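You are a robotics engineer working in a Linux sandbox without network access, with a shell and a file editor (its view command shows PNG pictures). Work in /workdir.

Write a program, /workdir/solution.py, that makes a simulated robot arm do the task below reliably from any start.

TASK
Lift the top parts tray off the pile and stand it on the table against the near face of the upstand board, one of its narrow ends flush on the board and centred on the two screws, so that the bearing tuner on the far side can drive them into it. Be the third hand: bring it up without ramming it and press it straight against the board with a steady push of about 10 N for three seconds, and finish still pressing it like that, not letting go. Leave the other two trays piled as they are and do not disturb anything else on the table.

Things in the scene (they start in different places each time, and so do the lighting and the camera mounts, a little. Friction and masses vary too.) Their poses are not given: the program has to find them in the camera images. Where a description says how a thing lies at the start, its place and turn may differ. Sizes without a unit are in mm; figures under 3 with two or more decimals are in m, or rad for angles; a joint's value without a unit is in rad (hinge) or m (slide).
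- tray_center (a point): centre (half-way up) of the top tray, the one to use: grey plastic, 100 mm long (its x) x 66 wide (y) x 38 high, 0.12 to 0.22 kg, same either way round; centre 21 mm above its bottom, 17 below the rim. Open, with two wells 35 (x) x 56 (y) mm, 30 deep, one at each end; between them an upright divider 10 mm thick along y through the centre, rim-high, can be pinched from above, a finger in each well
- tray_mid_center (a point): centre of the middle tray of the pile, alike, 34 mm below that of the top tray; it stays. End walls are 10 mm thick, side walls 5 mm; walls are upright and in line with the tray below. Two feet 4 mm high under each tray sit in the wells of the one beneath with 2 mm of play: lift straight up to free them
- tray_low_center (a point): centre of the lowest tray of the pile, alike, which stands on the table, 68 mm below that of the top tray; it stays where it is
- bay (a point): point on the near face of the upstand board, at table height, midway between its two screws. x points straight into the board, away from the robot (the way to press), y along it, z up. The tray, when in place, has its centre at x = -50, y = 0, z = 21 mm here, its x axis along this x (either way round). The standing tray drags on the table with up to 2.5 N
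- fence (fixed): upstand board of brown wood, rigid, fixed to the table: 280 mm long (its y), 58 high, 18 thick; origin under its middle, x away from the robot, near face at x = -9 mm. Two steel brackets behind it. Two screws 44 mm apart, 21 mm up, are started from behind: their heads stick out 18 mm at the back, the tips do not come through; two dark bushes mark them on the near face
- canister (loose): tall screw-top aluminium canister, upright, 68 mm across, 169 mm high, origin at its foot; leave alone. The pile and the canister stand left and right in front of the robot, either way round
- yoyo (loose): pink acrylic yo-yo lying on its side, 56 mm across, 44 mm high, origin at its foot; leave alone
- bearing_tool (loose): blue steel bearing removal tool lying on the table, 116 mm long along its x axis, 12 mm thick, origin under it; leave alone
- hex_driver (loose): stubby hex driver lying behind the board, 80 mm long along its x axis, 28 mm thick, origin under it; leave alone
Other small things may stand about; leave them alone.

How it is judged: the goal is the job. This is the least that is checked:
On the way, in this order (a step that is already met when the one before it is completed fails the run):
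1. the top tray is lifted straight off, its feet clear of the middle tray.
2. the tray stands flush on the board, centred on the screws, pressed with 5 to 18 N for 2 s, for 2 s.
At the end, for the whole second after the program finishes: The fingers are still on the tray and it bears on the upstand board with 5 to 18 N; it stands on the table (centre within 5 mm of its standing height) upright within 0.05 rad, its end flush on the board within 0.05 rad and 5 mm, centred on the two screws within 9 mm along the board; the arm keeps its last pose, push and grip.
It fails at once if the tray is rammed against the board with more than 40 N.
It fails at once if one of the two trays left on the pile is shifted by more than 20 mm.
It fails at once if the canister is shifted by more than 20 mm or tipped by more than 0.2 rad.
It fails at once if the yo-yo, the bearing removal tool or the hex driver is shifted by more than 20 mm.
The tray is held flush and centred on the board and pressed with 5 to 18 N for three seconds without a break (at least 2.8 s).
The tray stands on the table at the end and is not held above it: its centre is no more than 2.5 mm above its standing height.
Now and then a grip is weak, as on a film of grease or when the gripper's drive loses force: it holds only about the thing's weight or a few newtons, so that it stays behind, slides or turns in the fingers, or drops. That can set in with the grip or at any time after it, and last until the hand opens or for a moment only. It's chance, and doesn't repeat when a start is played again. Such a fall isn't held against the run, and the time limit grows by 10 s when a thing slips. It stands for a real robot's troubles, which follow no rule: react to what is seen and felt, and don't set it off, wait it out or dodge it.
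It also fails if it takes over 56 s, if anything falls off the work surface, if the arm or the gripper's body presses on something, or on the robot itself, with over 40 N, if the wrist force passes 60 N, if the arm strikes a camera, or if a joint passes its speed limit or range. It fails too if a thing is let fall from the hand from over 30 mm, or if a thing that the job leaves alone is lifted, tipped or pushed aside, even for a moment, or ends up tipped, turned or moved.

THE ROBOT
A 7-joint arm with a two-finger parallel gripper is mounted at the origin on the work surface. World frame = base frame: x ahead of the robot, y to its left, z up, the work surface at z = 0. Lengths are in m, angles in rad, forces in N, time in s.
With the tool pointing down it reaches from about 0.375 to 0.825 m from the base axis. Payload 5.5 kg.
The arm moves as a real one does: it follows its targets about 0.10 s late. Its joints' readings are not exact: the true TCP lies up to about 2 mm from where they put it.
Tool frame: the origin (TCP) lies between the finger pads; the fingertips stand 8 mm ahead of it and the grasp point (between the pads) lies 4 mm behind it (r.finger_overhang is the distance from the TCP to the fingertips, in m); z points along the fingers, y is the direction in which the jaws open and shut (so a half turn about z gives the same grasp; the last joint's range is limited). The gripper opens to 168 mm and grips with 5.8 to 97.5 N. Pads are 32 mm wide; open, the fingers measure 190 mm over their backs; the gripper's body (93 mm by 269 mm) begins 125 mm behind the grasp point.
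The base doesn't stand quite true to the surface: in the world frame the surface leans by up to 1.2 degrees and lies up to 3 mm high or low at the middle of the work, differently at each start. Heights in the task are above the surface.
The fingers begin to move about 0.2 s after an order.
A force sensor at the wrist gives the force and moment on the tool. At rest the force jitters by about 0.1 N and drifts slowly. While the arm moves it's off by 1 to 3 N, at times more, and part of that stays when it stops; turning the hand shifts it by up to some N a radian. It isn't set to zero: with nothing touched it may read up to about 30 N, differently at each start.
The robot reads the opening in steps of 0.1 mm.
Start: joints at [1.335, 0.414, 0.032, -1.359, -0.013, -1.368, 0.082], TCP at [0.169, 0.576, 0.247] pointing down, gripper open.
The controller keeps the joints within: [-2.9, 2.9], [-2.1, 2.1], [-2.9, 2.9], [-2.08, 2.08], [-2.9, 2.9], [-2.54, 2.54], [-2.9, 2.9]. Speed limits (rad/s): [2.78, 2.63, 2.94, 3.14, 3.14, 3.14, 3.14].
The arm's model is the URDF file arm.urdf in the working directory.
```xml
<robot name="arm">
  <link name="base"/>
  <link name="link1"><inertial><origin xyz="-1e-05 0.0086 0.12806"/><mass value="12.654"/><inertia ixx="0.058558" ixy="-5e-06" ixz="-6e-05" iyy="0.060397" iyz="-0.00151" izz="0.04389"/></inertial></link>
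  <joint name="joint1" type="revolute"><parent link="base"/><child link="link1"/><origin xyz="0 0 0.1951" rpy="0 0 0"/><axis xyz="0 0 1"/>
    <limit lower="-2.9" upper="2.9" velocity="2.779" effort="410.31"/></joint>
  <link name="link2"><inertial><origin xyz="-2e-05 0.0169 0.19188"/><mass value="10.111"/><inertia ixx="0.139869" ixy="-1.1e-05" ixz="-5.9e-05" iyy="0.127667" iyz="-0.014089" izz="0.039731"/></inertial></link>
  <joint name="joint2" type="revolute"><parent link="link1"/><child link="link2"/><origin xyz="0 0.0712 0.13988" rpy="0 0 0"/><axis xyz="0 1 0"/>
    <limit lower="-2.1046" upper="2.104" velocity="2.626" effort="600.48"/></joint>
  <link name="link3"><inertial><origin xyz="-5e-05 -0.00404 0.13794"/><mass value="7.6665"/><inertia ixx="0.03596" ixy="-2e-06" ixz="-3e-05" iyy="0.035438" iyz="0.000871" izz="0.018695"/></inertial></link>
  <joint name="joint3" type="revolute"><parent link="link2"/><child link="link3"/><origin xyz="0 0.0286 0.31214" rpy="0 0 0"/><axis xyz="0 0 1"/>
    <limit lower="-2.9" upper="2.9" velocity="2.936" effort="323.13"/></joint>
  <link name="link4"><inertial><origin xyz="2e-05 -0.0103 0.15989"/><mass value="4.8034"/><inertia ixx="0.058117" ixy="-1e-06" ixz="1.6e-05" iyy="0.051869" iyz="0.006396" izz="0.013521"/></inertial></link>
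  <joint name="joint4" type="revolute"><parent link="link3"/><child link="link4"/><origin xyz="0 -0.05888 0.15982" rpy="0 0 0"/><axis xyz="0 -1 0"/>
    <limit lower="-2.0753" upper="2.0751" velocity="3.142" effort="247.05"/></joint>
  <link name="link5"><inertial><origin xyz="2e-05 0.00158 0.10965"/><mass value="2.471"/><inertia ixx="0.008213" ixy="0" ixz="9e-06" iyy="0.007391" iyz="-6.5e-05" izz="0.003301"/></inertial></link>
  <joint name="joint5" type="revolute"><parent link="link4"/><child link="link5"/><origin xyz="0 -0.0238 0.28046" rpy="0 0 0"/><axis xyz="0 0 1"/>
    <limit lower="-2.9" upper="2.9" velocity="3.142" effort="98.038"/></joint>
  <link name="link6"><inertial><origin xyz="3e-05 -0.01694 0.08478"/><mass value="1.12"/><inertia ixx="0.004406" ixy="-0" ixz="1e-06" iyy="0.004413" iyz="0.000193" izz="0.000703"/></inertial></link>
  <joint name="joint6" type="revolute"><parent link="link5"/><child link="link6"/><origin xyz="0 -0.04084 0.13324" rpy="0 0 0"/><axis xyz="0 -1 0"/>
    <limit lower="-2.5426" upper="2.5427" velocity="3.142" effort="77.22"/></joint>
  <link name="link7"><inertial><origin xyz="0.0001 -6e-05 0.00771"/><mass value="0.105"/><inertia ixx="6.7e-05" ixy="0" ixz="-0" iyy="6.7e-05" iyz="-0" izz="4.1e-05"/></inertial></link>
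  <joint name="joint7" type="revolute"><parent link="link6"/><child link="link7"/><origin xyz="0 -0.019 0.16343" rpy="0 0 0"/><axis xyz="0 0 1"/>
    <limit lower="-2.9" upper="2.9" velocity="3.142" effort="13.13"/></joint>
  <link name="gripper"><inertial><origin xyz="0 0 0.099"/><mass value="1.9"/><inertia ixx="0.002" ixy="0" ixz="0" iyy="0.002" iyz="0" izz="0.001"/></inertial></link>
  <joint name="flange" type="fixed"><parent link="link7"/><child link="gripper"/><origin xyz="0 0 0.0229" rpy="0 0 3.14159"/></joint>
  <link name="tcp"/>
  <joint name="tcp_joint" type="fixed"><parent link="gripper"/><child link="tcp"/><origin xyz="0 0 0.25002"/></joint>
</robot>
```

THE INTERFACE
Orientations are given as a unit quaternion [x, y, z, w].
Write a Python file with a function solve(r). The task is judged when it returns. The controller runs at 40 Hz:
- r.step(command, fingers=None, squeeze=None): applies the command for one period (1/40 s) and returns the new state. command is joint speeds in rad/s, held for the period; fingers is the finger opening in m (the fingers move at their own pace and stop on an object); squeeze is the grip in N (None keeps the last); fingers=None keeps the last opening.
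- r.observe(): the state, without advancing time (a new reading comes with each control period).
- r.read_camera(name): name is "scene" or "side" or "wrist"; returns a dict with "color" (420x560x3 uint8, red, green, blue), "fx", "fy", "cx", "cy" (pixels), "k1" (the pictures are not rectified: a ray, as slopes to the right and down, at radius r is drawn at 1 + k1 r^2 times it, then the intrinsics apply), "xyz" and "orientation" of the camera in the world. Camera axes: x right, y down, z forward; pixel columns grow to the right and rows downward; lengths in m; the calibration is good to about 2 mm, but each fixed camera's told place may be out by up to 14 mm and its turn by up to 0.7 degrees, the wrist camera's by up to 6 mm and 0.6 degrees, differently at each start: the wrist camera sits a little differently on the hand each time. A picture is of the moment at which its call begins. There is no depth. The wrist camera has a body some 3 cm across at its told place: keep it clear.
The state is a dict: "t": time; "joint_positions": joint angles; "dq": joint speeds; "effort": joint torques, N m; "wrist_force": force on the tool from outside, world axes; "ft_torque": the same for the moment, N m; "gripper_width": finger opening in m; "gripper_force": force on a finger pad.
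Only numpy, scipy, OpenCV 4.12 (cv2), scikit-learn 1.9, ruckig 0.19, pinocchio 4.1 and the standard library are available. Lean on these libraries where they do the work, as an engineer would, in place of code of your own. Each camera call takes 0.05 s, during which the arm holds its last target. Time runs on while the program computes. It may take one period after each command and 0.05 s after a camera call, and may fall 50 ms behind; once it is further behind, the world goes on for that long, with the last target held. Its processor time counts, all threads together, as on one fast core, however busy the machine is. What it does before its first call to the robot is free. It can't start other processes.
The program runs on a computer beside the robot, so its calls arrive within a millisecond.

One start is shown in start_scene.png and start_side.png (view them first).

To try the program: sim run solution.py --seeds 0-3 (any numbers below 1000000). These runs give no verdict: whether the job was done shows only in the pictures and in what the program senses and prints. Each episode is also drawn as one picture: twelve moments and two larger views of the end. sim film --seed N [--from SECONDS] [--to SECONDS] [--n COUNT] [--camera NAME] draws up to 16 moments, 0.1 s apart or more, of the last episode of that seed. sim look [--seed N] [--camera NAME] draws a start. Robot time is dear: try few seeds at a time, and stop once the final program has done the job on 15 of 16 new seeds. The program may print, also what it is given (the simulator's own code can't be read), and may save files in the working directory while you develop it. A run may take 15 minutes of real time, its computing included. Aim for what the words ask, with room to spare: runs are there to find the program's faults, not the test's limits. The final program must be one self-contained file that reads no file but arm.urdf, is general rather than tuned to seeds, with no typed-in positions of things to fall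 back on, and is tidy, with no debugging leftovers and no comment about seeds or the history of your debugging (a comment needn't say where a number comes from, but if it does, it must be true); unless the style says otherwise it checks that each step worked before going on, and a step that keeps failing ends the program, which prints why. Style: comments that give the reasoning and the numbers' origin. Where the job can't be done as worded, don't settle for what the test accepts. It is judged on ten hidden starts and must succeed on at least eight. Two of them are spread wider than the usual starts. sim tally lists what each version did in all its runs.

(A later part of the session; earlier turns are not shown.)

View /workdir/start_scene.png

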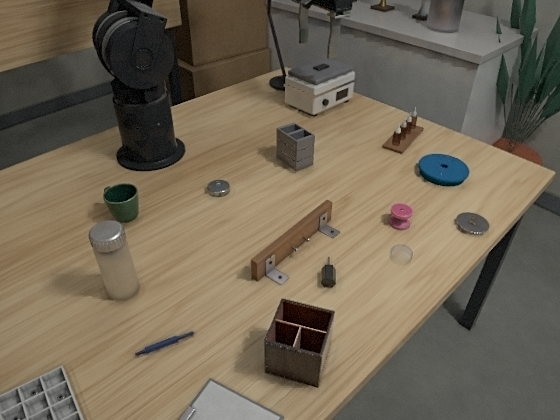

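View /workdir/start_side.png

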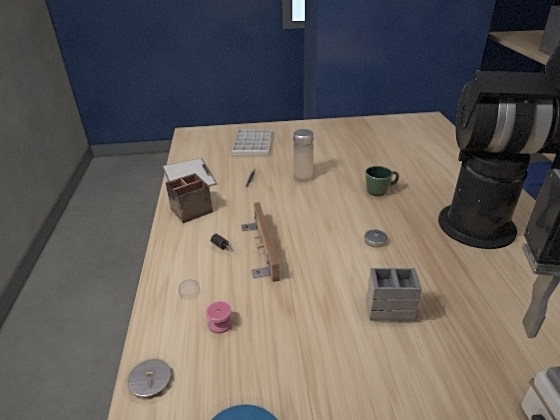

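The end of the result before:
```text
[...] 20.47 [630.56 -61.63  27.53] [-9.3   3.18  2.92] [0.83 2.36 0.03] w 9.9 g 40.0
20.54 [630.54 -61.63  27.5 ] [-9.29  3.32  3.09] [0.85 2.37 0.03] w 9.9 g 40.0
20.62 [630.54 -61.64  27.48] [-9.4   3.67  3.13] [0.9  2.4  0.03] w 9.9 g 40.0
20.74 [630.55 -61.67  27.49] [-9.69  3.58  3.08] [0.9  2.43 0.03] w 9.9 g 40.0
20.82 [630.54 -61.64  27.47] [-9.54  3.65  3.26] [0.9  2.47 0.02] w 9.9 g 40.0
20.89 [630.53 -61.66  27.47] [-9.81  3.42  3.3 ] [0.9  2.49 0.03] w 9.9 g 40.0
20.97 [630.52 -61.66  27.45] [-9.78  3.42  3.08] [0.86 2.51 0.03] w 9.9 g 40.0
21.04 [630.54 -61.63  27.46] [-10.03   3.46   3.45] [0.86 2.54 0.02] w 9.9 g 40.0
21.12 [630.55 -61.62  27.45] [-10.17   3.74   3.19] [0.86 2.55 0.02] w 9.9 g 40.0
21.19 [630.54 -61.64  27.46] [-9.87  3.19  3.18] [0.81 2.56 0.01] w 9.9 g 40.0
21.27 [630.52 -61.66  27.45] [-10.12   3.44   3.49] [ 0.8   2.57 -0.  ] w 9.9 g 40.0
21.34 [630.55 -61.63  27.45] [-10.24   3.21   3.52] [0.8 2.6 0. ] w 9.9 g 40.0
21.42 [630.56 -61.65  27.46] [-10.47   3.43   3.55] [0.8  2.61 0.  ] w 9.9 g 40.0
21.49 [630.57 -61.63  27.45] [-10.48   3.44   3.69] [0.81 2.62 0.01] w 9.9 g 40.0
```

```bash
cd /workdir; cat > dev/servo.py <<'E'
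import sys,pickle,numpy as np,pinocchio as pin,cv2
np.set_printoptions(precision=2,suppress=True,linewidth=200)
L,S=pickle.load(open(f'data/run_{sys.argv[1]}.pkl','rb'))
tq=S[0]['q']+np.cumsum(L[:,16:23],0)/40
t=L[:,0]; W=1900
im=np.full((7*200,W,3),255,np.uint8)
for j in range(7):
    # best lag
    lags=np.arange(0.04,0.16,0.002); e=[np.std(np.interp(t-l,t,tq[:,j])-L[:,1+j]) for l in lags]; l=lags[np.argmin(e)]; print(j,l,min(e))
    err=L[:,1+j]-np.interp(t-l,t,tq[:,j]); y0=200*j+100
    for k in (-2,-1,0,1,2): cv2.line(im,(0,y0+20*k),(W,y0+20*k),(220,220,220) if k else (0,0,0))
    cv2.polylines(im,[np.c_[t/t[-1]*W,y0-np.clip(err*20000,-99,99)].astype(np.int32)],False,(0,0,255))
    cv2.polylines(im,[np.c_[t/t[-1]*W,y0-np.clip(L[:,16+j]*300,-90,90)].astype(np.int32)],False,(255,0,0))
cv2.imwrite('m.png',im)
E
python3 dev/servo.py 244774
```

View /workdir/m.png

```text
0 0.09400000000000006 0.002061857478893505
1 0.09600000000000006 0.0019684855770925134
2 0.1580000000000001 0.0006788451393913729
3 0.09400000000000006 0.0018897745018284803
4 0.09200000000000005 0.0012389447985106474
5 0.09600000000000006 0.002269980795271276
6 0.09000000000000005 0.002873212071795298
```

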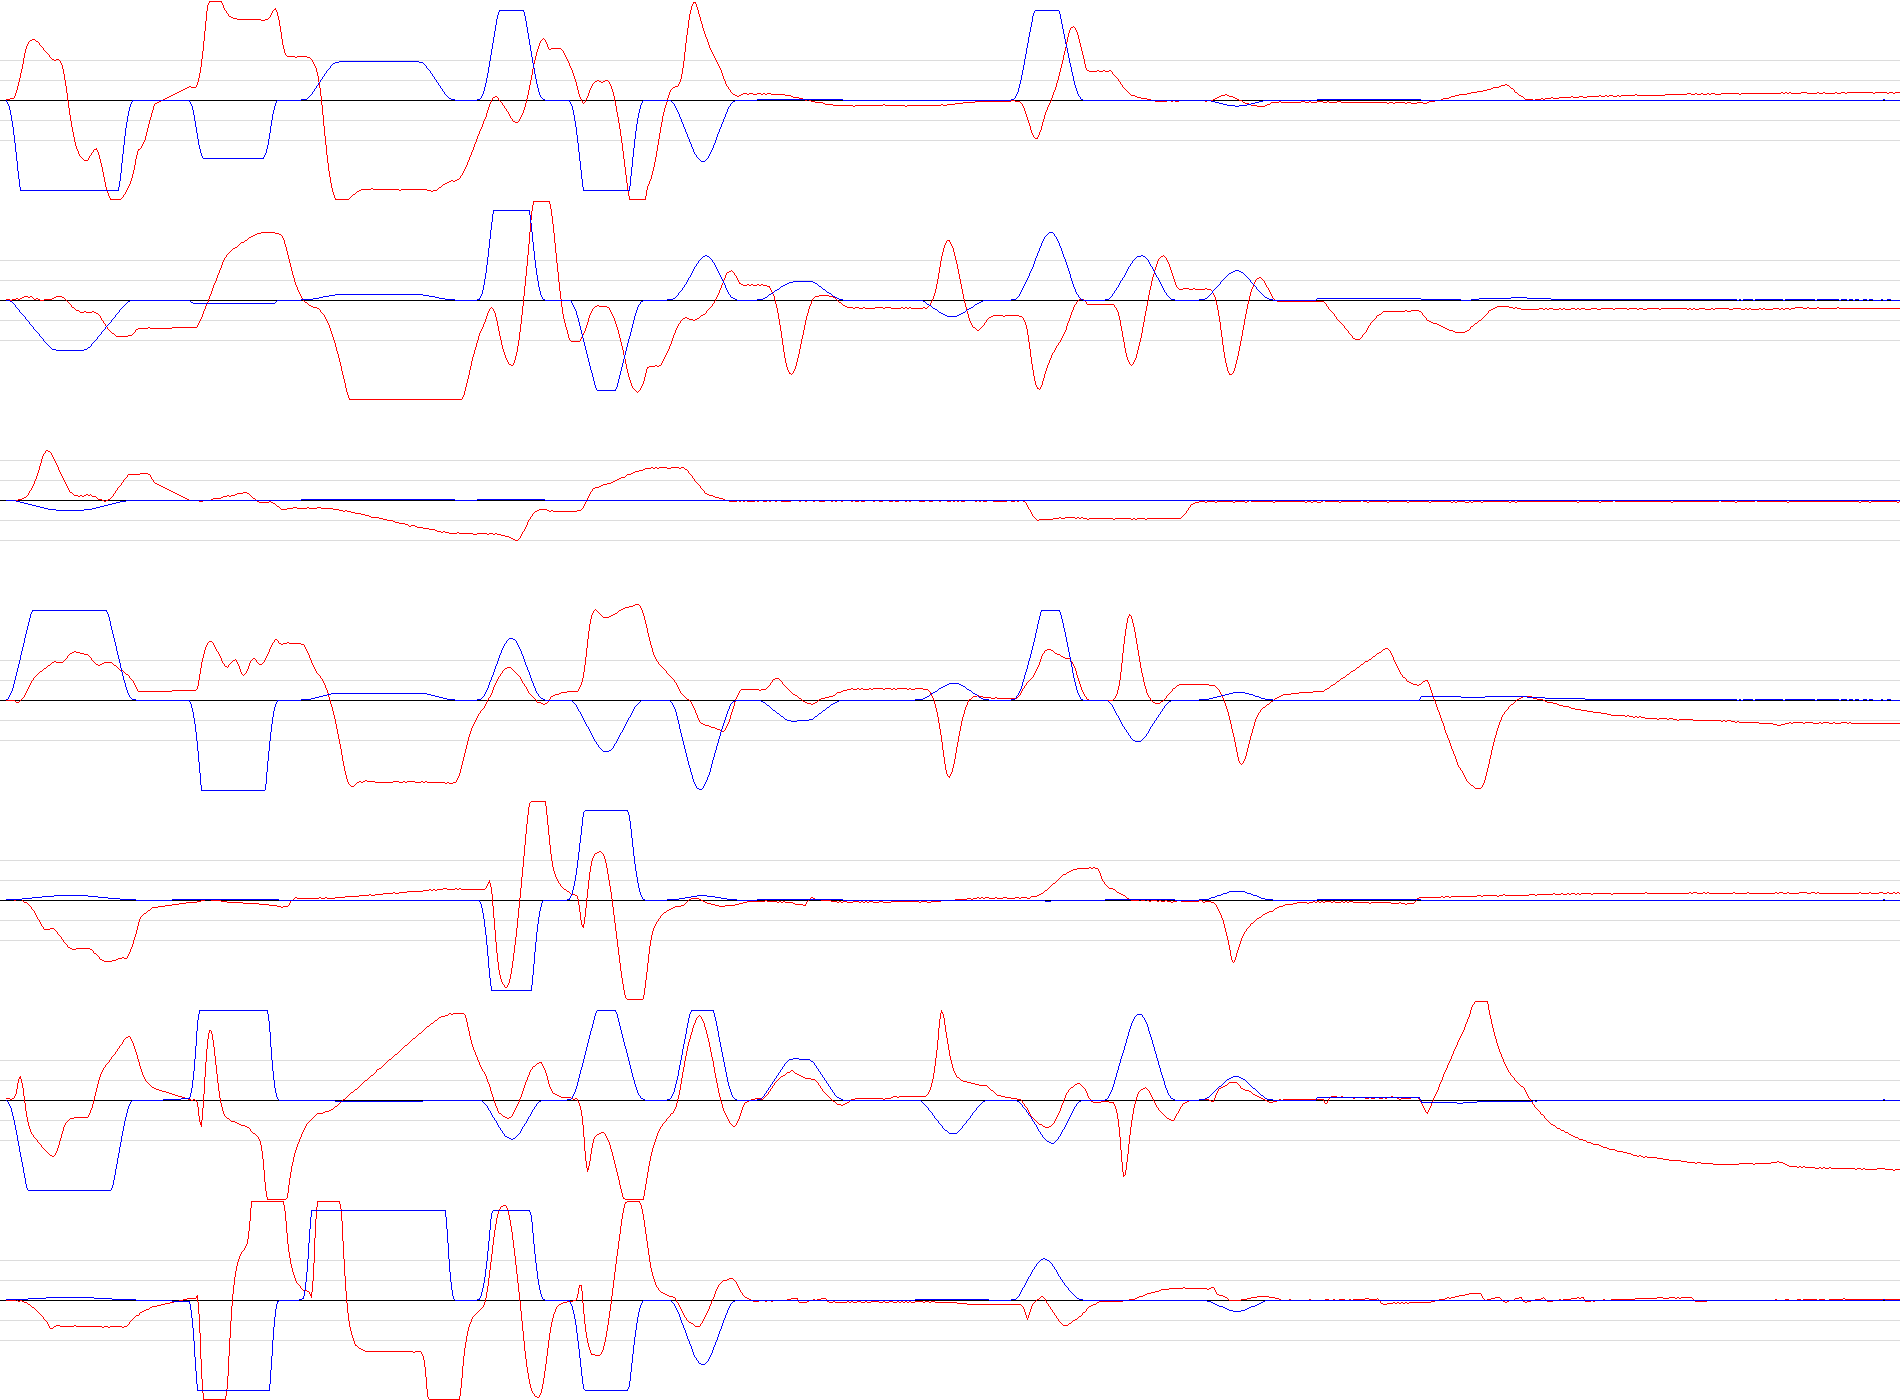

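```bash
cd /workdir; python3 - <<'E'
s=open('solution.py').read()
a=s.index("    def settle(self):"); b=s.index("    def nearest(")
s=s[:a]+s[b:]
s=s.replace("return self.settle()","self.hold(SETTLE)\n                return").replace("self.settle()","self.hold(SETTLE)")
s=s.replace("DT = 1 / 40\n","DT = 1 / 40\nSETTLE = 0.25       # the arm is 0.1 s late, and its servos then take a moment to close in\n")
s=s.replace("MIN_SUPPORT = 0.55\n\n\n","")
s=s.replace("TRAY_OUTLINE, TRAY_WELL, BOARD_OUTLINE = range(3)\n","TRAY_OUTLINE, TRAY_WELL, BOARD_OUTLINE = range(3)\nMIN_SUPPORT = 0.55      # true matches at close range were measured at about 0.8 and up\n")
s=s[:s.index("# ---------------------------------------------------------------- the job")]
s+='''# ---------------------------------------------------------------- the job

OPENING = 0.030         # 11 mm fingers then have 10 mm to the divider and 14 mm to the end walls
SQUEEZE = 40.0          # four times the push, so that the push does not force the jaws apart
GRIP_DEPTH = 0.014      # TCP below the rim: the fingertips stay 8 mm above the wells' floor
SAFE_HEIGHT = CANISTER_HEIGHT + 0.045       # TCP height at which the hand clears everything
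CARRY_HEIGHT = PILE_HEIGHT - PILE_STEP + 0.018      # tray's feet over the rest of the pile and the board
HOVER = 0.028           # even a tray that has slid the 22 mm to the fingertips clears the table
STAND_OFF = 0.015       # between the tray and the board while the tray comes down
PUSH = 10.5             # at the wrist: 10 N for the board and a little for the table's drag
PUSH_TIME = 3.5         # the three seconds asked for, with some to spare
# Contacts were measured at about 6 N/mm towards the board and 28 N/mm towards the table.
# With 0.15 s of lag, these speeds (m/s) overshoot a touch by some 4 and 8 N, and these
# gains (m/s per N) keep gain x stiffness x lag below 0.5, where the force does not ring.
CREEP_AHEAD, CREEP_DOWN = 0.004, 0.002
GAIN_AHEAD, GAIN_DOWN = 0.0004, 0.0001
ATTEMPTS = 4


def grips(tray, depth=GRIP_DEPTH):
    """The two tool poses, half a turn apart, that pinch a tray's divider."""
    return [tray * place(z=-depth, yaw=yaw) * DOWN for yaw in (np.pi / 2, -np.pi / 2)]


def over(tray):
    """Tool poses from which the camera, 69 mm ahead of the fingers, sees the whole rim."""
    x, y, z = tray.translation
    level = place(x, y, max(z + 0.10, SAFE_HEIGHT), heading(tray))
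    return [pose * place(-0.05) for pose in grips(level, 0)]


def corners(tray):
    return transform(tray, np.array(list(product(*[(-h, h) for h in TRAY_HALF], (-TRAY_HEIGHT, 0)))))


def tilt(pose):
    return np.arccos(np.clip(pose.rotation[2, 2], -1, 1))


def apart(a, b):
    """Horizontal distance between two poses."""
    return np.linalg.norm((a.translation - b.translation)[:2])


class Job:
    def __init__(self, robot):
        self.arm = Arm(robot)
        self.survey = Survey()
        self.bay = None         # on the board's near face, at table height, between the screws
        self.in_hand = None     # the tray's pose in the tool frame, while it is held

    def say(self, text):
        print(f"{self.arm.state['t']:5.1f} s  {text}")

    def run(self):
        self.arm.opening = OPENING
        tray = self.survey_table()
        for attempt in range(1, ATTEMPTS + 1):
            try:
                self.take(tray)
                self.lift()
                self.carry()
                self.press()
                return
            except Retry as trouble:
                self.say(trouble)
                likely = self.let_go(tray)
                if attempt < ATTEMPTS:
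                    tray = self.find_again(likely)
        raise Failure(f"{ATTEMPTS} attempts failed")

    # ---- finding things

    def overview(self):
        """All three cameras' views, with the hand high over the middle of the work area."""
        self.arm.travel([place(0.48, 0, 0.56) * DOWN])
        robot = self.arm.robot
        return [View(robot.read_camera("wrist"), self.arm.width),
                View(robot.read_camera("scene")), View(robot.read_camera("side"))]

    def survey_table(self):
        """Measure the board and the pile; return the top tray's pose."""
        survey = self.survey
        views = self.overview()
        grey, brown = zip(*(view.colour_masks() for view in views))
        boards = find_boxes(views, brown, 0.75 * BOARD_HEIGHT, BOARD_HALF, BOARD_YAWS, 1)
        piles = find_boxes(views, grey, PILE_HEIGHT, TRAY_HALF, TRAY_YAWS, 3)
        board_views = self.sight_board(*boards[0])
        if not any(self.sight_pile(*pile) for pile in piles):
            raise Failure("the pile of trays was not found")
        error = survey.solve()
        if error > 1:
            raise Failure(f"the views disagree by {error:.1f} px")

        board, pile = survey.pose("board"), survey.pose("pile")
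        screws = screw_offset([(view, survey.camera(view)) for view in board_views], board)
        if screws is None:
            self.say("the bushes do not show: aiming at the middle of the board")
        self.bay = board * place(-BOARD_HALF[0], screws or 0.0)
        self.say(f"pile at {pile.translation.round(3)}, bay at {self.bay.translation.round(3)}, "
                 f"views agree to {error:.2f} px")
        self.say(f"DBG {survey.x[:9]*1000} screws {screws} {[(n,len(m.points),int(m.sought)) for n,m in survey.sightings]}")
        return pile

    def sight_board(self, x, y, yaw):
        """Two views of the board's near face, with the hand half a turn apart."""
        self.survey.guess["board"] = board = place(x, y, 0, yaw)
        views = []
        for side in (1, -1):
            self.arm.travel([board * place(-0.16, -0.05 * side, 0.28, side * np.pi / 2) * DOWN])
            finder = self.arm.look()
            if self.survey.add("board", finder):
                views.append(finder.view)
        if not views:
            raise Failure("the board was not found")
        return views

    def sight_pile(self, x, y, yaw):
        """Two views of a likely pile; False if it is something else.

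        The slanted view tells the mount's error along the fingers from the table's height.
        """
        arm, survey = self.arm, self.survey
        survey.guess["pile"] = place(x, y, PILE_HEIGHT, yaw)
        bearing = np.arctan2(y, x)
        slant = place(x, y, PILE_HEIGHT, bearing) * nudge([0, 0, 0, np.copysign(0.45, y), 0, 0])
        arm.travel([pose * place(-0.06, 0, -0.14) for pose in grips(slant * place(yaw=yaw - bearing), 0)])
        if survey.add("pile", arm.look()):
            survey.solve()
        arm.travel(over(survey.pose("pile")))
        if survey.add("pile", arm.look()):
            return True
        survey.forget("pile")
        return False

    def match_tray(self, finder, guesses, radius, spread):
        """The tray's pose in one view, starting from the best of `guesses`; None if it is not there."""
        camera = self.survey.camera(finder.view)
        pose, shift = finder.search(camera, guesses, TRAY_EDGES, radius)
        pose, quality = refine([(finder, camera)], pose_under(finder, camera, pose, shift),
                               TRAY_EDGES, spread)
        self.say(f"DBG match {len(guesses)} q {quality:.2f}")
        return pose if quality >= MIN_SUPPORT else None

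    def height(self, tray):
        """How far a tray's lowest corner is above the table."""
        return transform(self.survey.table.inverse(), corners(tray))[:, 2].min()

    # ---- watching the grip

    def holding(self):
        return abs(self.arm.width - DIVIDER) < 0.003

    def feel_grip(self):
        if not self.holding():
            raise Retry(f"the grip is lost: the fingers are {1000 * self.arm.width:.1f} mm apart")

    def see_tray(self):
        """The held tray's pose in the tool frame, by the wrist camera; None if it does not show.

        The pads leave it free only to slide in their plane and to turn about the jaws' axis.
        """
        finder, tool = self.arm.look(), self.arm.measured_pose
        expected = tool * self.in_hand
        slid = [expected * nudge([0, 0, -drop, turn, 0, 0])
                for drop in np.arange(-0.006, 0.025, 0.006) for turn in np.arange(-0.6, 0.61, 0.15)]
        for guesses, radius in (([expected], 3), (slid, 20)):
            pose = self.match_tray(finder, guesses, radius, (0.002, 0.01, 0.01, 0.1, 0.005, 0.01))
            if pose is not None:
                return tool.inverse() * pose
        return None

    def check_grip(self, slide=0.003, turn=0.05):
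        """Give the attempt up if the tray has moved in the fingers by more than the camera's scatter."""
        self.feel_grip()
        seen = self.see_tray()
        if seen is None:
            raise Retry("the tray does not show between the fingers")
        change = self.in_hand.inverse() * seen
        moved, turned = np.linalg.norm(change.translation), np.linalg.norm(pin.log3(change.rotation))
        self.say(f"DBG inhand {change.translation*1000} {pin.log3(change.rotation)*1000}")
        if moved > slide or turned > turn:
            self.in_hand = seen
            raise Retry(f"the tray has slipped by {1000 * moved:.0f} mm and {turned:.2f} rad")
        # The camera gives the place well but the slant to only 0.02 rad, so the slant
        # that the tray had on its support is kept.
        self.in_hand = pin.SE3(self.in_hand.rotation, seen.translation)

    def guard(self, limit, gripping=True):
        """A watch that breaks a move off when the wrist force changes by `limit` N."""
        rest = self.arm.force

        def watch():
            if gripping:
                self.feel_grip()
            if np.linalg.norm(self.arm.force - rest) > limit:
                raise Retry("the hand ran into something")
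        return watch

    # ---- the steps

    def tray_pose(self):
        return self.arm.pose * self.in_hand

    def rise(self, distance, speed, watch=None):
        self.arm.line(place(*distance * self.survey.table.rotation[:, 2]) * self.arm.pose, speed, watch)

    def take(self, tray):
        """Pinch the divider, a finger in each well."""
        arm = self.arm
        if np.abs(transform(self.bay.inverse(), corners(tray))[:, 0]).min() < 0.003:
            # It may be touching the board: have the closing fingers draw it off, not jam it on.
            tray = self.bay * place(-0.003) * self.bay.inverse() * tray
        goal = arm.nearest(grips(tray))
        if goal is None:
            raise Failure("the tray is out of reach")
        grip = arm.forward(goal)
        self.in_hand = grip.inverse() * tray
        arm.line(grip * place(z=-0.035), 0.25, self.guard(15, gripping=False))
        arm.line(grip, 0.05, self.guard(8, gripping=False))
        arm.opening, arm.squeeze = 0.0, SQUEEZE
        arm.hold(0.5)
        self.check_grip(0.007, 0.15)
        self.say("tray gripped")

    def lift(self):
        """Straight up; slowly at first, as the joints' friction would swing the feet past their play."""
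        target = self.tools_at_bay(STAND_OFF, 0)[0]
        in_place = (apart(target, self.arm.pose) < 0.03
                    and abs(wrap(heading(target) - heading(self.arm.pose))) < 0.3)
        self.rise(0.007, 0.008, self.guard(12))
        rest = (HOVER if in_place else CARRY_HEIGHT) - self.height(self.tray_pose())
        self.rise(max(rest, 0.005), 0.15, self.guard(12))
        self.check_grip()
        self.say("tray lifted")

    def tools_at_bay(self, gap, height):
        """The two tool poses that hold the tray before the screws, the lesser turn first."""
        poses = [self.bay * place(-TRAY_HALF[0] - gap, 0, TRAY_HEIGHT + height, yaw)
                 * self.in_hand.inverse() for yaw in (0, np.pi)]
        return sorted(poses, key=lambda pose: abs(wrap(heading(pose) - heading(self.arm.pose))))

    def carry(self):
        """Across at the lifted height, then down to 3 mm from the board and the table."""
        arm = self.arm
        height = self.height(self.tray_pose())
        paths = (arm.plan_line(goal, 0.3) for goal in self.tools_at_bay(STAND_OFF, height))
        arm.follow(next(filter(None, paths), None), self.guard(15))
        arm.line(self.tools_at_bay(STAND_OFF, HOVER)[0], 0.15, self.guard(10))
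        self.check_grip()
        arm.line(self.tools_at_bay(0.004, 0.003)[0], 0.05, self.guard(8))

    def comply(self, rest, push_goal, load_band):
        """One period of force control; return the push on the board and the load on the table."""
        ahead, _, up = self.bay.rotation.T
        self.feel_grip()
        force = self.arm.force - rest
        push, load = -force @ ahead, force @ up
        # Until something is felt, go at the creep speed; after that, in proportion to the error.
        advance = CREEP_AHEAD if push < 1.5 else GAIN_AHEAD * (push_goal - push)
        sink = 0.0
        if load_band:
            sink = CREEP_DOWN if load < 0.7 * load_band[0] else GAIN_DOWN * (np.clip(load, *load_band) - load)
        self.arm.step_by(DT * (max(advance, -CREEP_AHEAD) * ahead - sink * up))
        return push, load

    def press(self):
        """Touch the board, seat the tray on the table, then build the push up and keep it.

        In this order the tray is not dragged, so the wrist feels the board's force almost
        alone; and it is seated before the push's friction could hold it off the table.
        """
        arm = self.arm
        # The sensor's offset changes as the arm moves, so it is taken here, millimetres from contact.
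        rest = arm.hold(0.3)
        for _ in range(int(0.012 / CREEP_AHEAD / DT)):
            if self.comply(rest, 2.0, None)[0] > 1.5:
                break
        else:
            raise Retry("the board was not felt")
        # A load of 3 N is more than friction on the board can give under a push of 2 N.
        for _ in range(int(0.008 / CREEP_DOWN / DT)):
            if self.comply(rest, 2.0, (5.0, 5.0))[1] > 3.0:
                break
        else:
            raise Retry("the table was not felt")
        self.say(f"DBG seated {self.height(self.tray_pose())*1000:.1f}")

        steady, checked = 0, False
        for _ in range(int(10 / DT)):
            push, _ = self.comply(rest, PUSH, (1.0, 5.0))
            steady = steady + 1 if abs(push - PUSH) < 2.0 else 0
            if steady * DT >= PUSH_TIME - 0.5 and not checked:
                self.check_place()
                checked = True
            if steady * DT >= PUSH_TIME:
                arm.hold(2 * DT)
                self.say(f"done: pressed for {PUSH_TIME} s and still pressing, with {push:.1f} N")
                return
        raise Retry("no steady push was reached")

    def check_place(self):
        """By the camera, the tray must be well inside the task's limits of 5, 9 and 2.5 mm."""
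        self.check_grip(0.004)
        tray = self.bay.inverse() * self.arm.measured_pose * self.in_hand
        gap, side, height = tray.translation * [-1, 1, 1] - [TRAY_HALF[0], 0, TRAY_HEIGHT]
        self.say(f"tray {1000 * gap:.1f} mm from the board, {1000 * side:.1f} mm off centre, "
                 f"{1000 * height:.1f} mm above the table")
        if gap > 0.004 or abs(side) > 0.005 or height > 0.0025:
            raise Retry("the tray is not in its place")

    # ---- after a slip

    def let_go(self, taken_from):
        """Stand the tray down if it is still held, and go up; return where it is likely to be."""
        arm = self.arm
        arm.hold(SETTLE)
        held = self.see_tray() if self.holding() else None
        if held is not None:
            self.in_hand = held
        tray = self.tray_pose()
        # What is under it: the rest of the pile or the table.
        on_pile = apart(tray, self.survey.pose("pile")) < TRAY_HALF[1]
        base = PILE_HEIGHT - TRAY_HEIGHT if on_pile else 0.0
        if held is not None:
            self.put_down(self.height(tray) - base)
        # Fingers that have shut on nothing may be together in one well: they go up shut.
        if arm.width > DIVIDER / 2:
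            arm.opening = OPENING
            arm.hold(0.4)
        self.rise(max(SAFE_HEIGHT - arm.pose.translation[2], 0.01), 0.25)
        arm.opening = OPENING
        return self.survey.table * place(*tray.translation[:2], base + TRAY_HEIGHT, heading(tray))

    def put_down(self, distance):
        """Lower the held tray by about `distance`, the last of the way by touch."""
        arm, up = self.arm, self.survey.table.rotation[:, 2]
        if distance < 0.0015:
            return
        try:
            # Beside the pile or the board there may be something under it sooner than expected.
            self.rise(-max(distance - 0.003, 0), 0.03, self.guard(4))
        except Retry:
            return
        rest = arm.force
        for _ in range(int(0.004 / CREEP_AHEAD / DT)):
            arm.step_by(-CREEP_AHEAD * DT * up)
            if (arm.force - rest) @ up > 1.5:
                return

    def find_again(self, likely):
        """The loose tray's pose: first where it is likely to be, then wherever the cameras suggest."""
        tray = self.measure_tray(likely)
        if tray is not None:
            return tray
        pile = self.survey.pose("pile")
        views = self.overview()
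        grey = [view.colour_masks()[0] for view in views]
        guesses = [place(x, y, TRAY_HEIGHT, yaw)
                   for x, y, yaw in find_boxes(views, grey, TRAY_HEIGHT, TRAY_HALF, TRAY_YAWS, 4)]
        for guess in [guess for guess in guesses if apart(guess, pile) > 0.06][:2] + [pile]:
            tray = self.measure_tray(guess)
            if tray is not None:
                return tray
        raise Failure("the tray is nowhere to be seen with its wells up")

    def measure_tray(self, guess):
        """Look for the loose tray round `guess` and fit it in two views; None if it is not there."""
        arm, survey = self.arm, self.survey
        spread = (0.02, 0.02, 0.02, 0.2, 0.2, 0.1)
        # The first view is from 60 mm to one side, which gives the pair its depth.
        arm.travel([pose * place(0, side) for pose in over(guess) for side in (-0.06, 0.06)])
        first = arm.look()
        level = [guess * place(yaw=yaw) for yaw in np.radians(np.arange(0, 180, 6))]
        leaning = [pose * nudge([0, 0, 0.015, *axis, 0]) for pose in level
                   for axis in ((0.5, 0), (-0.5, 0), (0, 0.4), (0, -0.4))]
        for guesses in (level, leaning):
            tray = self.match_tray(first, guesses, 50, spread)
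            if tray is not None and not self.is_middle_tray(tray):
                break
        else:
            return None
        arm.travel(over(tray))
        second = arm.look()
        sights = [(finder, survey.camera(finder.view)) for finder in (first, second)]
        tray, quality = refine(sights, tray, TRAY_EDGES, spread)
        self.say(f"DBG two views {quality:.2f} tilt {tilt(tray):.3f} h {self.height(tray)*1000:.1f}")
        if quality < MIN_SUPPORT or self.is_middle_tray(tray):
            return None
        on_table = survey.table.inverse() * tray
        if tilt(on_table) < 0.04:
            # No slant to speak of: it stands flat, and the table's lean is the better measure.
            tray = survey.table * place(*on_table.translation, heading(on_table))
        self.say(f"tray found again at {tray.translation.round(3)}")
        return tray

    def is_middle_tray(self, tray):
        middle = self.survey.pose("pile") * place(z=-PILE_STEP)
        return np.linalg.norm(tray.translation - middle.translation) < PILE_STEP / 2


def solve(r):
    job = Job(r)
    try:
        job.run()
    except Failure as reason:
        job.arm.hold(DT)
        job.say(f"stopped: {reason}")
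'''
s=s.replace('''    def forward(self, q):''','''    @property
    def measured_pose(self):
        return self.forward(np.array(self.state["joint_positions"]))

    def forward(self, q):''')
s=s.replace("(150, 280), 0.005\n","(150, 280), 0.005\nTRAY_YAWS = np.radians(np.arange(0, 180, 15))\nBOARD_YAWS = np.radians(np.arange(-60, 61, 4))      # its near face is towards the robot\n")
s=s.replace(".argmax()], score[cell]))",".argmax()]))").replace("(x, y, yaw, score) for","places (x, y, yaw) for")
s=s.replace("def let_go(self, taken_from)","def let_go(self)").replace("self.let_go(tray)","self.let_go()")
open('solution.py','w').write(s)
E
cat solution.py dev/rec.py > dev/run.py; sim run dev/run.py --seeds 2-5
```

```bash
cd /workdir; rm pics/look_*; for s in $(seq 10 39); do sim look --seed $s --camera side >/dev/null; done; python3 -c "
import cv2,numpy as np,glob,os
fs=sorted(glob.glob('pics/look_*'),key=os.path.getmtime)
im=[cv2.imread(f)[100:400,130:480] for f in fs]
for i,a in enumerate(im): cv2.putText(a,str(10+i),(5,20),0,.7,(0,255,255),2)
cv2.imwrite('m.png',np.vstack([np.hstack(im[i:i+6]) for i in range(0,30,6)]))
"
```

View /workdir/m.png

```text
seed 2: ran (27.58 s, 0.31 s of it while the program computed)
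  peaks (forces smoothed over 0.04 s; joint_speed as a share of its limit): {'wrist_N': 20.55, 'joint_speed': 0.73}
  printed:
      8.4 s  pile at [ 0.453 -0.202  0.103], bay at [ 0.637  0.018 -0.001], views agree to 0.18 px
      8.4 s  DBG [-1.737 -3.548 -4.662 -0.552 -4.196 -2.332 -1.434  5.104 -6.471] screws -0.0005000000000000004 [('board', 140, 140), ('board', 140, 140), ('pile', 120, 138), ('pile', 138, 138)]
     11.6 s  DBG match 1 q 0.81
     11.6 s  DBG inhand [-0.385  0.047 -1.153] [11.591 -0.187 -1.136]
     11.6 s  tray gripped
     14.0 s  DBG match 1 q 0.87
     14.0 s  DBG inhand [-0.03   0.067 -2.489] [ 8.78  -0.167 -1.553]
     14.0 s  tray lifted
     16.8 s  DBG match 1 q 0.77
     16.8 s  DBG inhand [-0.03   0.082  0.39 ] [ 7.503 -0.116 -1.568]
     20.4 s  DBG seated 0.4
     25.5 s  DBG match 1 q 0.66
     25.5 s  DBG inhand [-0.29   0.262  1.126] [ 3.816 -0.05  -1.609]
     25.5 s  tray -0.4 mm from the board, -0.4 mm off centre, 2.2 mm above the table
     26.1 s  done: pressed for 3.5 s and still pressing, with 10.0 N
    tag 247111
seed 3: stopped at 56.00 s: out of time (56.0 s, 0.29 s of it while the program computed)
  peaks (forces smoothed over 0.04 s; joint_speed as a share of its limit): {'wrist_N': 11.61, 'joint_speed': 0.73}
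  printed:
      8.5 s  pile at [ 0.524 -0.278  0.101], bay at [ 0.705  0.    -0.   ], views agree to 0.18 px
      8.5 s  DBG [ -1.392   0.895  -0.559   2.571   3.162  -0.395  -2.259   4.045 -18.396] screws 0.0 [('board', 118, 140), ('board', 125, 140), ('pile', 125, 138), ('pile', 138, 138)]
     11.7 s  DBG match 1 q 0.88
     11.7 s  DBG inhand [-0.249  0.144 -0.411] [-15.555  -0.058   2.816]
     11.7 s  tray gripped
     14.1 s  DBG match 1 q 0.88
     14.1 s  DBG inhand [-0.019 -0.01   0.094] [-16.054  -0.096   3.482]
     14.1 s  tray lifted
     17.0 s  DBG match 1 q 0.88
     17.0 s  DBG inhand [ 0.324 -0.09   1.287] [-14.467  -0.066   0.867]
     20.1 s  DBG seated 1.2
     23.7 s  DBG match 1 q 0.80
     23.7 s  DBG inhand [-1.911  1.163 -5.877] [ 3.285 -0.066 -1.113]
     23.7 s  the tray has slipped by 6 mm and 0.00 rad
     24.0 s  DBG match 1 q 0.80
     26.8 s  DBG match 30 q 0.87
     27.8 s  DBG two views 0.88 tilt 0.067 h 0.3
     27.8 s  tray found again at [ 0.654 -0.001  0.04 ]
     31.1 s  DBG match 1 q 0.82
     31.1 s  DBG inhand [-0.388 -0.619 -2.222] [16.555  0.01   2.807]
     31.1 s  tray gripped
     33.6 s  DBG match 1 q 0.98
     33.6 s  DBG inhand [0.326 0.004 0.357] [25.252 -0.023  1.221]
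     33.6 s  tray lifted
     35.0 s  DBG match 1 q 0.86
     35.0 s  DBG inhand [ 0.047 -0.021  0.277] [10.457 -0.043  2.966]
     37.6 s  DBG seated 2.4
     41.4 s  DBG match 1 q 0.83
     41.4 s  DBG inhand [-1.852  1.109 -5.886] [37.818 -0.079  1.469]
     41.4 s  the tray has slipped by 6 mm and 0.04 rad
     41.7 s  DBG match 1 q 0.82
     44.5 s  DBG match 30 q 0.88
     45.5 s  DBG two views 0.88 tilt 0.066 h 0.7
     45.5 s  tray found again at [0.654 0.001 0.04 ]
     48.9 s  DBG match 1 q 0.81
     48.9 s  DBG inhand [-0.414 -0.49  -2.7  ] [30.778 -0.021  2.065]
     48.9 s  tray gripped
     51.4 s  DBG match 1 q 1.00
     51.4 s  DBG inhand [ 0.37  -0.158  0.772] [24.337 -0.048  0.735]
     51.4 s  tray lifted
     52.8 s  DBG match 1 q 0.89
     52.8 s  DBG inhand [0.048 0.099 0.008] [21.434 -0.034  1.643]
     55.4 s  DBG seated 2.3
seed 4: ran (26.97 s, 0.29 s of it while the program computed)
  peaks (forces smoothed over 0.04 s; joint_speed as a share of its limit): {'wrist_N': 16.55, 'joint_speed': 0.73}
  printed:
      8.6 s  pile at [ 0.522 -0.302  0.11 ], bay at [ 0.673 -0.03   0.001], views agree to 0.25 px
      8.6 s  DBG [-0.44   2.907 -6.172  1.617  0.106 -1.075  1.851 -3.071 17.618] screws 0.0 [('board', 139, 140), ('board', 140, 140), ('pile', 132, 138), ('pile', 138, 138)]
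     11.7 s  DBG match 1 q 0.71
     11.7 s  DBG inhand [-0.847  0.038 -1.543] [-15.166  -0.343   4.643]
     11.7 s  tray gripped
     14.1 s  DBG match 1 q 0.74
     14.1 s  DBG inhand [ 0.032 -0.041  0.048] [-17.09   -0.267   4.92 ]
     14.1 s  tray lifted
     17.0 s  DBG match 1 q 0.75
     17.0 s  DBG inhand [ 0.402 -0.39   1.683] [-7.021 -0.443  5.631]
     20.5 s  DBG seated 0.4
     24.9 s  DBG match 1 q 0.83
     24.9 s  DBG inhand [-0.44   0.255 -1.121] [-5.05  -0.305  3.957]
     24.9 s  tray 1.4 mm from the board, 0.3 mm off centre, 0.1 mm above the table
     25.5 s  done: pressed for 3.5 s and still pressing, with 10.6 N
    tag 749084
seed 5: ran (26.28 s, 0.28 s of it while the program computed)
  peaks (forces smoothed over 0.04 s; joint_speed as a share of its limit): {'wrist_N': 17.17, 'joint_speed': 0.73}
  printed:
      8.5 s  pile at [0.37  0.204 0.108], bay at [0.66  0.114 0.   ], views agree to 0.26 px
      8.5 s  DBG [-2.167  4.056 -4.022 -2.898 -1.896  0.992  0.12   5.22   4.465] screws 0.0 [('board', 136, 140), ('board', 137, 140), ('pile', 115, 138), ('pile', 138, 138)]
     11.6 s  DBG match 1 q 0.71
     11.6 s  DBG inhand [-0.023 -0.493 -0.726] [ 6.04  0.06 -3.9 ]
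     11.6 s  tray gripped
     14.1 s  DBG match 1 q 0.68
     14.1 s  DBG inhand [-0.02   0.118 -0.131] [10.04   0.073 -4.066]
     14.1 s  tray lifted
     16.8 s  DBG match 1 q 0.79
     16.8 s  DBG inhand [ 0.259 -0.317  0.692] [-13.532   0.147  -3.13 ]
     21.2 s  DBG seated -1.3
     24.2 s  DBG match 1 q 0.78
     24.2 s  DBG inhand [ 0.086 -0.054  1.16 ] [10.49  -0.108 -2.072]
     24.2 s  tray 0.0 mm from the board, -0.3 mm off centre, 1.1 mm above the table
     24.8 s  done: pressed for 3.5 s and still pressing, with 9.3 N
    tag 487410
seed 2 drawn, picture: /workdir/pics/film_16_2.png
seed 3 drawn, picture: /workdir/pics/film_16_3.png
seed 4 drawn, picture: /workdir/pics/film_16_4.png
seed 5 drawn, picture: /workdir/pics/film_16_5.png
4 run
```

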